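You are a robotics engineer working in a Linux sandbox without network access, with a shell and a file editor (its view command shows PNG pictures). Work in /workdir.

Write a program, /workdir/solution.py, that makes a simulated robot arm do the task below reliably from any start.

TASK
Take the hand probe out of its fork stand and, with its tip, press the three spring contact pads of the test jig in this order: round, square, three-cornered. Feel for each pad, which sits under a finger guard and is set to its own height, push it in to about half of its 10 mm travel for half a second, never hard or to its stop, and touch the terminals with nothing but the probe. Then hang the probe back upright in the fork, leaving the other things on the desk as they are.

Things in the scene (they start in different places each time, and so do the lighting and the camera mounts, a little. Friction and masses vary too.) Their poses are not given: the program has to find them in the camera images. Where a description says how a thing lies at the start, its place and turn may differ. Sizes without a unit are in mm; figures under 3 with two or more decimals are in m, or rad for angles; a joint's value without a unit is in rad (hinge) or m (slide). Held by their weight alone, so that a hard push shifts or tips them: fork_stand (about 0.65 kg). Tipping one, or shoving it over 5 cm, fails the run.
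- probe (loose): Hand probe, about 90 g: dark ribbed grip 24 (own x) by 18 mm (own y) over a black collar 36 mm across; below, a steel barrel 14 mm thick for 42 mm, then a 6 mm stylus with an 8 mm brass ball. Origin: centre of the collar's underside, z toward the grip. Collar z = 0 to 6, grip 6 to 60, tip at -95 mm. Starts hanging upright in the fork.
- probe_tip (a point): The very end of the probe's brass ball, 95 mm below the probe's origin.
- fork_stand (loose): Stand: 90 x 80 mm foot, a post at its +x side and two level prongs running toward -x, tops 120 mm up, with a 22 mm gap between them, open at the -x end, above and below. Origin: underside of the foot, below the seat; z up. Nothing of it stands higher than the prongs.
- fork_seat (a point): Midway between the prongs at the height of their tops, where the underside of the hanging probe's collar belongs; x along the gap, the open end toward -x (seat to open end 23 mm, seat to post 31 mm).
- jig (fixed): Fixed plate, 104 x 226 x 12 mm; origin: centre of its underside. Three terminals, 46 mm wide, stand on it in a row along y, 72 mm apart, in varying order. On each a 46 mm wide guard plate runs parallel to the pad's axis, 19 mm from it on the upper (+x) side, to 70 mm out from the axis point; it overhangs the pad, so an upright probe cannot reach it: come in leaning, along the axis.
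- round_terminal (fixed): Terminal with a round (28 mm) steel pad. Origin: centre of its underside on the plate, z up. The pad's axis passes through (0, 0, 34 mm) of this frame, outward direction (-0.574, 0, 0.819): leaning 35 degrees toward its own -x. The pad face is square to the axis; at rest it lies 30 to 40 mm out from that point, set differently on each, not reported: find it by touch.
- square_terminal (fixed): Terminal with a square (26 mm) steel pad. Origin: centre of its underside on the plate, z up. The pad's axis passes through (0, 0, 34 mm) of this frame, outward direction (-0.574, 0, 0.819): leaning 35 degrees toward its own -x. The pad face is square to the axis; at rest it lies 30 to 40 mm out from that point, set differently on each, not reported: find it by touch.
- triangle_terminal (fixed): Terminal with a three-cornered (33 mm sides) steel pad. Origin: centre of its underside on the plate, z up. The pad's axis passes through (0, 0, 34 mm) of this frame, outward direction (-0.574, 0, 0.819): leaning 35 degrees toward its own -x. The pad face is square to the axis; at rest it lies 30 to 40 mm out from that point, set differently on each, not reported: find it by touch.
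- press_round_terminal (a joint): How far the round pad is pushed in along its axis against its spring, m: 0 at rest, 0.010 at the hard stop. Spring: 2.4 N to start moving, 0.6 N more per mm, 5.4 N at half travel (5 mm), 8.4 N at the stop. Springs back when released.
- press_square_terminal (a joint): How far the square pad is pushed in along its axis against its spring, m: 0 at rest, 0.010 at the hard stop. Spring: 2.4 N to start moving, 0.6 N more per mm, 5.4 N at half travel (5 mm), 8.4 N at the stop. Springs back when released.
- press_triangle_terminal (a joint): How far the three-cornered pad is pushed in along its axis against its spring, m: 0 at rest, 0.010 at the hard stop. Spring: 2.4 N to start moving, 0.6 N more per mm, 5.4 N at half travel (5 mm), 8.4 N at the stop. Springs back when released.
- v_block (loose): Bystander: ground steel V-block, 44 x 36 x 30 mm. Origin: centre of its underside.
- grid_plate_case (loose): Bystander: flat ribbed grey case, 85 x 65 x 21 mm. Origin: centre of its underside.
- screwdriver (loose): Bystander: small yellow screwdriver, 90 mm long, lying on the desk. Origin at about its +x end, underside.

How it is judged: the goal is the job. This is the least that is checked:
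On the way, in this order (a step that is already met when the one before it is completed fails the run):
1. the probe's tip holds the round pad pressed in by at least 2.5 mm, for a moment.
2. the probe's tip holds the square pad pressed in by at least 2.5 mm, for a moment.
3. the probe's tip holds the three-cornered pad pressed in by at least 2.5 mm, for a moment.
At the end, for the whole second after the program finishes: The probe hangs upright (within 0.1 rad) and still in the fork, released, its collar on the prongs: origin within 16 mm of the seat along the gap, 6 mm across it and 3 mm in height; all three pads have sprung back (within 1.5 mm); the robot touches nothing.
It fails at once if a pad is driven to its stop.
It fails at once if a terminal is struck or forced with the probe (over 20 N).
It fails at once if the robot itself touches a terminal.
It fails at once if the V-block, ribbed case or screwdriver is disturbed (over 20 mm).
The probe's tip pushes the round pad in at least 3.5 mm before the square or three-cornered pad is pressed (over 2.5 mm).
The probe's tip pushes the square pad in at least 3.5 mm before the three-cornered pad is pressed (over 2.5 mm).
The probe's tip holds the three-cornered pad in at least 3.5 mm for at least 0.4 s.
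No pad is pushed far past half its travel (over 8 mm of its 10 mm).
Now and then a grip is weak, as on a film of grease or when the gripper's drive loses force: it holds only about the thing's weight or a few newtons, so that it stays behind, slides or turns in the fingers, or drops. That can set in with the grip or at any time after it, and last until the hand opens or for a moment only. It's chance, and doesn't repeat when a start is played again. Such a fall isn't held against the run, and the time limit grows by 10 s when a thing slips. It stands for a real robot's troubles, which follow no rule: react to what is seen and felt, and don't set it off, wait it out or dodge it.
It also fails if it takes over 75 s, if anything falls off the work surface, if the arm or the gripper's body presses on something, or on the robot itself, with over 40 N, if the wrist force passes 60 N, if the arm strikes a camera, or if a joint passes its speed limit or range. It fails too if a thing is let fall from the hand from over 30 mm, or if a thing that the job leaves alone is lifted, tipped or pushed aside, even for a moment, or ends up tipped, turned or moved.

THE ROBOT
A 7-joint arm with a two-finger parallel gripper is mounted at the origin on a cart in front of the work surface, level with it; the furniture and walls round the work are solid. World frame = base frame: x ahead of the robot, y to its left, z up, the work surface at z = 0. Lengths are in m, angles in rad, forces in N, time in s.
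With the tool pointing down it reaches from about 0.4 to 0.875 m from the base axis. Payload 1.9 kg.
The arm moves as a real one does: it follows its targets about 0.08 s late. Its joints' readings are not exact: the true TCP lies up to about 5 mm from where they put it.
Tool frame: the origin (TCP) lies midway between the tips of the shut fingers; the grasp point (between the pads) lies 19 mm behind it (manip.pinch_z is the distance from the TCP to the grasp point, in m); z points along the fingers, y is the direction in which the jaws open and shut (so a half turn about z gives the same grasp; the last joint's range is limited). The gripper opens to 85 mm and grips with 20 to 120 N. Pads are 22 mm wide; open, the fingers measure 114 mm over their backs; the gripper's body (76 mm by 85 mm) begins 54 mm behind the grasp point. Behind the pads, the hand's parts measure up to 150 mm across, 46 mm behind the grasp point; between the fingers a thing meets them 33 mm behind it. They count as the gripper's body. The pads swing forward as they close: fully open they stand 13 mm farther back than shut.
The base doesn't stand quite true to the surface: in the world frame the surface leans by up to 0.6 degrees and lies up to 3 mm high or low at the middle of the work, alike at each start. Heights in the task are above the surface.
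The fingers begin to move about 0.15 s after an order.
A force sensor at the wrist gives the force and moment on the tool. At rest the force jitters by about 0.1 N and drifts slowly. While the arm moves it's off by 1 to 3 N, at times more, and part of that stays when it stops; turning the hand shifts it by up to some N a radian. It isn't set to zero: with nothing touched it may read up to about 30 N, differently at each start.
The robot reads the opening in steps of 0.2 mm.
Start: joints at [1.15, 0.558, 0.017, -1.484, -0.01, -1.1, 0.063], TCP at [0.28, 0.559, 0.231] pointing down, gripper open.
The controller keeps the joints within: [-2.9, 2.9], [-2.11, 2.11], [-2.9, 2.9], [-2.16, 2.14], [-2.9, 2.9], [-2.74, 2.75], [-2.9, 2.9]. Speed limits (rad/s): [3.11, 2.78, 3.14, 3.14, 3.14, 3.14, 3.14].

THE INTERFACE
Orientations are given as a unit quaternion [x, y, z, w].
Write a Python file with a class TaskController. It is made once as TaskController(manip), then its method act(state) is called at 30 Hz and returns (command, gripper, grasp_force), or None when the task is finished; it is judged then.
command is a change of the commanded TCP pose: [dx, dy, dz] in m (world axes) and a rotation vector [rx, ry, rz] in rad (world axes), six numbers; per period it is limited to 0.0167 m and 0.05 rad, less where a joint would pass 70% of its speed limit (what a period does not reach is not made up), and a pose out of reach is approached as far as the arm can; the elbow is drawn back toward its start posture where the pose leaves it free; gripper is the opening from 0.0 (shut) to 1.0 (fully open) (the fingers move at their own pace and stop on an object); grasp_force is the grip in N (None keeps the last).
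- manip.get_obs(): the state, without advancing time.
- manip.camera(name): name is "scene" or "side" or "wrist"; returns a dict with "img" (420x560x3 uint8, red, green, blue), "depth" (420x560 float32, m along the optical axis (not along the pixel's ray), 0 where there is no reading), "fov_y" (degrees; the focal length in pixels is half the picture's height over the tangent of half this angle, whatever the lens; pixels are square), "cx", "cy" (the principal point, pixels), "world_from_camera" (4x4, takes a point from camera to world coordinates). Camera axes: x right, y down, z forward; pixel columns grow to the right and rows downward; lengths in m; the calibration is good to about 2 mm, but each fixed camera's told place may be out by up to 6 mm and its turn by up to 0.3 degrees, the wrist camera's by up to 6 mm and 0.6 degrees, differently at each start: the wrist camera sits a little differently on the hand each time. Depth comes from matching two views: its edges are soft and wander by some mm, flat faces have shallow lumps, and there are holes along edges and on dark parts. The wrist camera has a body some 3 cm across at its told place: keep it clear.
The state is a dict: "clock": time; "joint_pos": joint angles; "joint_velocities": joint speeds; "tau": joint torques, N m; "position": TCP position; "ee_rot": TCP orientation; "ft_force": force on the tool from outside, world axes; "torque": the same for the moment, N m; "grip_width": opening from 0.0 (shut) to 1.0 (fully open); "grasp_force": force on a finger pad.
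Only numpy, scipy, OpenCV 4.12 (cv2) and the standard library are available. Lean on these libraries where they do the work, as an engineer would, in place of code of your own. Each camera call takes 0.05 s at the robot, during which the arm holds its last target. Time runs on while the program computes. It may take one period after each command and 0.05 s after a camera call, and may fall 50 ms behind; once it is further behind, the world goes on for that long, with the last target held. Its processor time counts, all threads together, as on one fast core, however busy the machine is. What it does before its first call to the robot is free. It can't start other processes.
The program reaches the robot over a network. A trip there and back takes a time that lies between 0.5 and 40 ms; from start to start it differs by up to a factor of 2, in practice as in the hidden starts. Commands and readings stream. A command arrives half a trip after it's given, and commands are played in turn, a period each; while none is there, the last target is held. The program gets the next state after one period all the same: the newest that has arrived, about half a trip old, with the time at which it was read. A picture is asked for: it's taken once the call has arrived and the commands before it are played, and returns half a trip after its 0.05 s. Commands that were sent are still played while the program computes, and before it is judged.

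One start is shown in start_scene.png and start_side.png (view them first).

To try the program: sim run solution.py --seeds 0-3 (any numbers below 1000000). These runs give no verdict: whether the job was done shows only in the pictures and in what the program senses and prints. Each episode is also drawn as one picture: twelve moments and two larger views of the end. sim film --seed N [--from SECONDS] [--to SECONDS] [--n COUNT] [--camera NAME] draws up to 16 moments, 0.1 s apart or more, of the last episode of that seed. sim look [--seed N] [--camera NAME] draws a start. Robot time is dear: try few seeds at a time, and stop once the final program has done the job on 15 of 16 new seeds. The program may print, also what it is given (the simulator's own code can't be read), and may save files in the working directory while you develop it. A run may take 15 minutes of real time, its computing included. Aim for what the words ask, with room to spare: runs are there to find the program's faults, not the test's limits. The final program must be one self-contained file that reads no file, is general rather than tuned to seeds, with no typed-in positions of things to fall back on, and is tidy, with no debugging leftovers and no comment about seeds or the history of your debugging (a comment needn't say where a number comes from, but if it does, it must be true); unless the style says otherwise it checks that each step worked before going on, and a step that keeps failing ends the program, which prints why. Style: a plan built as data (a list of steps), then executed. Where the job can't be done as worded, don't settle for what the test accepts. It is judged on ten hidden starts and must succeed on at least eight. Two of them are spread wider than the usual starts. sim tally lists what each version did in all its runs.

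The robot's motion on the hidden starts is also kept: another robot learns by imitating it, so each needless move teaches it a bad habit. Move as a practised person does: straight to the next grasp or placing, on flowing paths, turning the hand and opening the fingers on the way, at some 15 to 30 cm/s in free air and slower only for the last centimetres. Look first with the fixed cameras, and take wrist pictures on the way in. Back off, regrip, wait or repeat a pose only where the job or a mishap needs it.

View /workdir/start_scene.png

View /workdir/start_side.png

```bash
cd /workdir; ls -la; sim --help; sim run --help; sim look --help; sim film --help; nproc; python3 -c "import scipy,cv2,numpy;print(scipy.__version__,cv2.__version__,numpy.__version__)"; python3 -c "import matplotlib"
```

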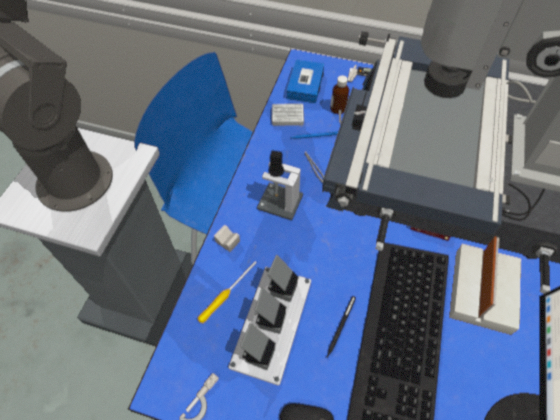

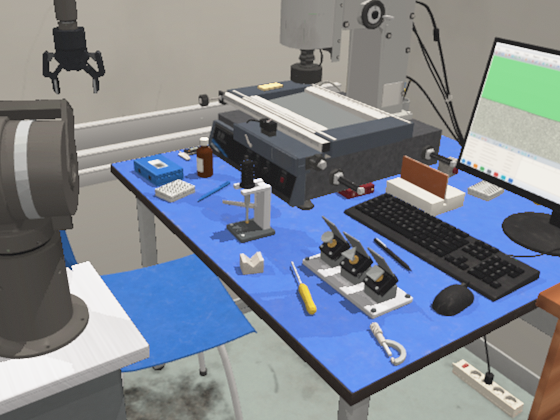

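```text
total 696
drwxr-xr-x  3 agent agent   4096 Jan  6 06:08 .
drwxr-xr-x 23 root  root    4096 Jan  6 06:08 ..
drwxr-xr-x  2 agent agent   4096 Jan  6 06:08 pics
-rw-r--r--  1 agent agent 365201 Jan  1  1970 start_scene.png
-rw-r--r--  1 agent agent 330667 Jan  1  1970 start_side.png
usage: sim [-h] {run,look,film,tally} ...

positional arguments:
  {run,look,film,tally}

options:
  -h, --help            show this help message and exit
usage: sim run [-h] [--seeds SEEDS] [--film] program

positional arguments:
  program

options:
  -h, --help     show this help message and exit
  --seeds SEEDS
  --film
usage: sim look [-h] [--seed SEED] [--camera CAMERA]

options:
  -h, --help       show this help message and exit
  --seed SEED
  --camera CAMERA
usage: sim film [-h] [--seed SEED] [--from START] [--to STOP] [--n N]
                [--camera CAMERA]

options:
  -h, --help       show this help message and exit
  --seed SEED
  --from START
  --to STOP
  --n N
  --camera CAMERA
4
1.16.1 4.12.0 2.3.5
Traceback (most recent call last):
  File "<string>", line 1, in <module>
    import matplotlib
ModuleNotFoundError: No module named 'matplotlib'
```

```bash
cd /workdir; mkdir -p data; cat > cap.py <<'E'
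import pickle, time, numpy as np, os
class TaskController:
    def __init__(s, m):
        s.m=m
    def act(s, st):
        d={k:s.m.camera(k) for k in ("scene","side","wrist")}
        d['st']=st
        n=len([f for f in os.listdir('/workdir/data') if f.startswith('cap')])
        pickle.dump(d,open(f'/workdir/data/cap{n}.pkl','wb'))
        print(n,st, s.m.pinch_z, [a for a in dir(s.m) if a[0]!='_'])
        for k in ("scene","side","wrist"): print(k,{a:b for a,b in d[k].items() if a not in('img','depth')})
        return None
E
sim run cap.py --seeds 0-5; ls data pics
```

```text
seed 0: ran (1.47 s)
  peaks (forces smoothed over 0.04 s; joint_speed as a share of its limit): {'wrist_N': 0.1, 'joint_speed': 0.0}
  printed:
    1 {'clock': 0.0, 'joint_pos': array([ 1.15018959,  0.55885233,  0.01743574, -1.48481852, -0.01020624,
           -1.0996548 ,  0.06263993]), 'joint_velocities': array([-0.00088258, -0.00044228, -0.00041167, -0.00036491,  0.00041821,
            0.0013024 ,  0.00024248]), 'tau': array([-4.07385260e-01, -7.71411932e+01, -2.47787528e+00,  1.49916006e+01,
           -7.35124140e-01,  3.90283662e-04,  3.88940763e-02]), 'position': array([0.27936352, 0.5587098 , 0.23042064]), 'ee_rot': array([ 8.50690519e-01,  5.25666206e-01, -7.15934760e-04,  4.10317749e-04]), 'ft_force': array([  4.23907865,   8.24372266, -13.81437254]), 'torque': array([ 0.19026755, -0.24596359, -0.09180921]), 'grasp_force': 0.0, 'grip_width': 1.0011475409836064} 0.0187 ['MotionError', 'camera', 'get_obs', 'pinch_z']
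    scene {'fov_y': 49.186937089109776, 'cx': 279.5819205923495, 'cy': 204.8761167139994, 'world_from_camera': array([[ 0.95790555,  0.21975085, -0.18473366,  0.69759756],
           [ 0.28590338, -0.78851105,  0.54452694, -0.52194583],
           [-0.02600428, -0.57442135, -0.81814662,  0.92070736],
           [ 0.        ,  0.        ,  0.        ,  1.        ]])}
    side {'fov_y': 39.219688020000774, 'cx': 272.9468937772412, 'cy': 206.9611116475253, 'world_from_camera': array([[ 0.8068741 , -0.28087856,  0.51967434, -0.15845242],
           [-0.59018863, -0.34588113,  0.7294132 , -0.93059084],
           [-0.02513099, -0.89525051, -0.44485386,  0.67826616],
           [ 0.        ,  0.        ,  0.        ,  1.        ]])}
    wrist {'fov_y': 59.33542679082065, 'cx': 282.72731099730214, 'cy': 206.13119505934148, 'world_from_camera': array([[ 8.94291085e-01, -4.24718909e-01, -1.40915946e-01,
             3.32617227e-01],
           [-4.47485150e-01, -8.48295122e-01, -2.83112040e-01,
             6.21740786e-01],
           [ 7.04727075e-04,  3.16242366e-01, -9.48678169e-01,
             3.74164227e-01],
           [ 0.00000000e+00,  0.00000000e+00,  0.00000000e+00,
             1.00000000e+00]])}
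seed 1: ran (1.47 s)
  peaks (forces smoothed over 0.04 s; joint_speed as a share of its limit): {'wrist_N': 0.1, 'joint_speed': 0.0}
  printed:
    0 {'clock': 0.0, 'joint_pos': array([ 1.15021527,  0.55887586,  0.01739992, -1.48484408, -0.01019899,
           -1.09958688,  0.06258918]), 'joint_velocities': array([-0.00076733, -0.00014961,  0.00109187,  0.00031685,  0.00051714,
            0.00070421,  0.00046826]), 'tau': array([-4.01711562e-01, -7.70989755e+01, -2.45757970e+00,  1.50418561e+01,
           -6.97517146e-01,  1.66048391e-02,  3.82330607e-02]), 'position': array([0.27936699, 0.55871298, 0.2303988 ]), 'ee_rot': array([ 8.50679228e-01,  5.25684493e-01, -7.04959071e-04,  4.09838620e-04]), 'ft_force': array([ 1.25420819, -7.79038247, -3.56037191]), 'torque': array([-0.07736654,  0.02010395, -0.10050184]), 'grasp_force': 0.0, 'grip_width': 1.0011475409836064} 0.0187 ['MotionError', 'camera', 'get_obs', 'pinch_z']
    scene {'fov_y': 49.186937089109776, 'cx': 279.5819205923495, 'cy': 204.8761167139994, 'world_from_camera': array([[ 0.96370395,  0.21535033, -0.15779399,  0.71378894],
           [ 0.26685877, -0.79433096,  0.5457332 , -0.50354954],
           [-0.00781683, -0.56803395, -0.822968  ,  0.92316642],
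           [ 0.        ,  0.        ,  0.        ,  1.        ]])}
    side {'fov_y': 39.219688020000774, 'cx': 272.9468937772412, 'cy': 206.9611116475253, 'world_from_camera': array([[ 0.81313032, -0.28581545,  0.50707851, -0.14068729],
           [-0.58193663, -0.37971938,  0.71914043, -0.92549598],
           [-0.0129939 , -0.87984244, -0.47508782,  0.70130645],
           [ 0.        ,  0.        ,  0.        ,  1.        ]])}
    wrist {'fov_y': 59.33542679082065, 'cx': 282.72731099730214, 'cy': 206.13119505934148, 'world_from_camera': array([[ 8.94291085e-01, -4.24718909e-01, -1.40915946e-01,
             3.32620707e-01],
           [-4.47485150e-01, -8.48295122e-01, -2.83112040e-01,
             6.21739042e-01],
           [ 7.04727075e-04,  3.16242366e-01, -9.48678169e-01,
             3.74169912e-01],
           [ 0.00000000e+00,  0.00000000e+00,  0.00000000e+00,
             1.00000000e+00]])}
seed 2: ran (1.48 s)
  peaks (forces smoothed over 0.04 s; joint_speed as a share of its limit): {'wrist_N': 0.1, 'joint_speed': 0.0}
  printed:
    2 {'clock': 0.0, 'joint_pos': array([ 1.15024983,  0.55887674,  0.01741644, -1.48482091, -0.01022693,
           -1.09956628,  0.06260629]), 'joint_velocities': array([ 0.00039675,  0.00016482,  0.00071327, -0.00093944,  0.00041985,
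            0.0003021 ,  0.00022465]), 'tau': array([-4.08146883e-01, -7.71377265e+01, -2.52067739e+00,  1.49911401e+01,
           -7.23558150e-01,  3.25553903e-03, -6.77104355e-03]), 'position': array([0.27935469, 0.55874216, 0.23040671]), 'ee_rot': array([ 8.50667691e-01,  5.25703196e-01, -6.82689454e-04,  4.04038549e-04]), 'ft_force': array([ -0.31608477,  -3.02502109, -11.83686513]), 'torque': array([ 0.12347303,  0.15835692, -0.0460985 ]), 'grasp_force': 0.0, 'grip_width': 1.0011475409836064} 0.0187 ['MotionError', 'camera', 'get_obs', 'pinch_z']
    scene {'fov_y': 49.186937089109776, 'cx': 279.5819205923495, 'cy': 204.8761167139994, 'world_from_camera': array([[ 0.95554576,  0.24230073, -0.167996  ,  0.69300069],
           [ 0.29483215, -0.79008612,  0.53743643, -0.52220734],
           [-0.00251006, -0.56307573, -0.82640149,  0.9293374 ],
           [ 0.        ,  0.        ,  0.        ,  1.        ]])}
    side {'fov_y': 39.219688020000774, 'cx': 272.9468937772412, 'cy': 206.9611116475253, 'world_from_camera': array([[ 0.81775372, -0.26917922,  0.50874493, -0.13564713],
           [-0.57516419, -0.34905877,  0.7398271 , -0.93057061],
           [-0.0215642 , -0.89760822, -0.44026635,  0.69637614],
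           [ 0.        ,  0.        ,  0.        ,  1.        ]])}
    wrist {'fov_y': 59.33542679082065, 'cx': 282.72731099730214, 'cy': 206.13119505934148, 'world_from_camera': array([[ 8.94291531e-01, -4.24726245e-01, -1.40891002e-01,
             3.32626180e-01],
           [-4.47484263e-01, -8.48314360e-01, -2.83055789e-01,
             6.21725382e-01],
           [ 7.01362173e-04,  3.16180902e-01, -9.48698659e-01,
             3.74225778e-01],
           [ 0.00000000e+00,  0.00000000e+00,  0.00000000e+00,
             1.00000000e+00]])}
seed 3: ran (1.47 s)
  peaks (forces smoothed over 0.04 s; joint_speed as a share of its limit): {'wrist_N': 0.1, 'joint_speed': 0.0}
  printed:
    3 {'clock': 0.0, 'joint_pos': array([ 1.15022493,  0.55887212,  0.01739079, -1.48482383, -0.01016443,
           -1.09960041,  0.06261439]), 'joint_velocities': array([-1.46066522e-05,  3.20357653e-04,  8.54777285e-05, -7.55952546e-04,
            3.80471084e-05, -3.73482543e-04,  1.21880801e-04]), 'tau': array([-3.65284911e-01, -7.71196981e+01, -2.49863599e+00,  1.49525847e+01,
           -7.24655733e-01,  2.77597529e-02,  4.70440757e-02]), 'position': array([0.27935896, 0.55872137, 0.23040717]), 'ee_rot': array([ 8.50689533e-01,  5.25667823e-01, -7.08172140e-04,  3.96336760e-04]), 'ft_force': array([ 3.87022681, -0.05323087,  0.28785424]), 'torque': array([-0.00302888, -0.05698027, -0.03351151]), 'grasp_force': 0.0, 'grip_width': 1.0011475409836064} 0.0187 ['MotionError', 'camera', 'get_obs', 'pinch_z']
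    scene {'fov_y': 49.186937089109776, 'cx': 279.5819205923495, 'cy': 204.8761167139994, 'world_from_camera': array([[ 0.95021425,  0.25790905, -0.1748594 ,  0.70258688],
           [ 0.31154241, -0.77581931,  0.54867634, -0.51051245],
           [ 0.0058493 , -0.5758362 , -0.81754416,  0.93347355],
           [ 0.        ,  0.        ,  0.        ,  1.        ]])}
    side {'fov_y': 39.219688020000774, 'cx': 272.9468937772412, 'cy': 206.9611116475253, 'world_from_camera': array([[ 0.82254077, -0.24076637,  0.5152264 , -0.15871988],
           [-0.56818463, -0.38669977,  0.72638111, -0.93304166],
           [ 0.02434978, -0.8902218 , -0.45487608,  0.69326599],
           [ 0.        ,  0.        ,  0.        ,  1.        ]])}
    wrist {'fov_y': 59.33542679082065, 'cx': 282.72731099730214, 'cy': 206.13119505934148, 'world_from_camera': array([[ 8.94291085e-01, -4.24718909e-01, -1.40915946e-01,
             3.32620258e-01],
           [-4.47485150e-01, -8.48295122e-01, -2.83112040e-01,
             6.21735899e-01],
           [ 7.04727075e-04,  3.16242366e-01, -9.48678169e-01,
             3.74167479e-01],
           [ 0.00000000e+00,  0.00000000e+00,  0.00000000e+00,
             1.00000000e+00]])}
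seed 4: ran (1.47 s)
  peaks (forces smoothed over 0.04 s; joint_speed as a share of its limit): {'wrist_N': 0.1, 'joint_speed': 0.0}
  printed:
    5 {'clock': 0.0, 'joint_pos': array([ 1.15022132,  0.55887694,  0.01740919, -1.48480324, -0.01019363,
           -1.09960216,  0.06255866]), 'joint_velocities': array([-3.22358300e-04, -4.65856735e-04, -1.20797021e-04, -1.79051607e-04,
            3.40295897e-04, -5.18418844e-05,  1.19837505e-04]), 'tau': array([-3.92996328e-01, -7.71718935e+01, -2.51406371e+00,  1.49988823e+01,
           -7.43861089e-01,  5.88342850e-02, -1.69982766e-02]), 'position': array([0.27936399, 0.55873231, 0.23041167]), 'ee_rot': array([ 8.50668297e-01,  5.25702199e-01, -6.97685321e-04,  3.98851955e-04]), 'ft_force': array([-9.58940323, -0.76777136, -2.92034743]), 'torque': array([ 0.02717751,  0.28406203, -0.09545554]), 'grasp_force': 0.0, 'grip_width': 1.0011475409836064} 0.0187 ['MotionError', 'camera', 'get_obs', 'pinch_z']
    scene {'fov_y': 49.186937089109776, 'cx': 279.5819205923495, 'cy': 204.8761167139994, 'world_from_camera': array([[ 0.9545228 ,  0.2456271 , -0.16897798,  0.70916532],
           [ 0.29803231, -0.80121035,  0.51888218, -0.49965181],
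           [-0.00793538, -0.54564577, -0.83797836,  0.94484141],
           [ 0.        ,  0.        ,  0.        ,  1.        ]])}
    side {'fov_y': 39.219688020000774, 'cx': 272.9468937772412, 'cy': 206.9611116475253, 'world_from_camera': array([[ 0.81255358, -0.25322168,  0.52500997, -0.15166539],
           [-0.58268801, -0.37637973,  0.72028674, -0.92422289],
           [ 0.01521089, -0.89118857, -0.45337794,  0.70194969],
           [ 0.        ,  0.        ,  0.        ,  1.        ]])}
    wrist {'fov_y': 59.33542679082065, 'cx': 282.72731099730214, 'cy': 206.13119505934148, 'world_from_camera': array([[ 8.94291085e-01, -4.24718909e-01, -1.40915946e-01,
             3.32619709e-01],
           [-4.47485150e-01, -8.48295122e-01, -2.83112040e-01,
             6.21742318e-01],
           [ 7.04727075e-04,  3.16242366e-01, -9.48678169e-01,
             3.74169678e-01],
           [ 0.00000000e+00,  0.00000000e+00,  0.00000000e+00,
             1.00000000e+00]])}
seed 5: ran (1.47 s)
  peaks (forces smoothed over 0.04 s; joint_speed as a share of its limit): {'wrist_N': 0.1, 'joint_speed': 0.0}
  printed:
    4 {'clock': 0.0, 'joint_pos': array([ 1.15022686,  0.55884972,  0.01740251, -1.48486299, -0.01018876,
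           -1.09963443,  0.06255088]), 'joint_velocities': array([-0.00048104, -0.00081447,  0.00048064, -0.0003772 ,  0.00038542,
           -0.00088792, -0.00033708]), 'tau': array([-3.75387430e-01, -7.71821475e+01, -2.47537052e+00,  1.49331521e+01,
           -7.51479374e-01, -7.22915887e-03,  5.61224823e-02]), 'position': array([0.27934744, 0.55869685, 0.23040783]), 'ee_rot': array([ 8.50666701e-01,  5.25704732e-01, -7.24313772e-04,  4.17361957e-04]), 'ft_force': array([ 1.92645653, -9.71082865, -1.88429253]), 'torque': array([-0.58490494, -0.19044733,  0.41001179]), 'grasp_force': 0.0, 'grip_width': 1.0011475409836064} 0.0187 ['MotionError', 'camera', 'get_obs', 'pinch_z']
    scene {'fov_y': 49.186937089109776, 'cx': 279.5819205923495, 'cy': 204.8761167139994, 'world_from_camera': array([[ 0.96862891,  0.19331216, -0.156168  ,  0.70450962],
           [ 0.24783671, -0.79771357,  0.54975452, -0.49428079],
           [-0.0183031 , -0.57121228, -0.82059827,  0.92179617],
           [ 0.        ,  0.        ,  0.        ,  1.        ]])}
    side {'fov_y': 39.219688020000774, 'cx': 272.9468937772412, 'cy': 206.9611116475253, 'world_from_camera': array([[ 0.82924259, -0.26743749,  0.49074833, -0.12984327],
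           [-0.55840003, -0.35974301,  0.74751212, -0.93575312],
           [-0.02336949, -0.89390277, -0.44765133,  0.68714616],
           [ 0.        ,  0.        ,  0.        ,  1.        ]])}
    wrist {'fov_y': 59.33542679082065, 'cx': 282.72731099730214, 'cy': 206.13119505934148, 'world_from_camera': array([[ 8.94291085e-01, -4.24718909e-01, -1.40915946e-01,
             3.32626625e-01],
           [-4.47485150e-01, -8.48295122e-01, -2.83112040e-01,
             6.21729856e-01],
           [ 7.04727075e-04,  3.16242366e-01, -9.48678169e-01,
             3.74176285e-01],
           [ 0.00000000e+00,  0.00000000e+00,  0.00000000e+00,
             1.00000000e+00]])}
6 run
data:
cap0.pkl
cap1.pkl
cap2.pkl
cap3.pkl
cap4.pkl
cap5.pkl

pics:
```

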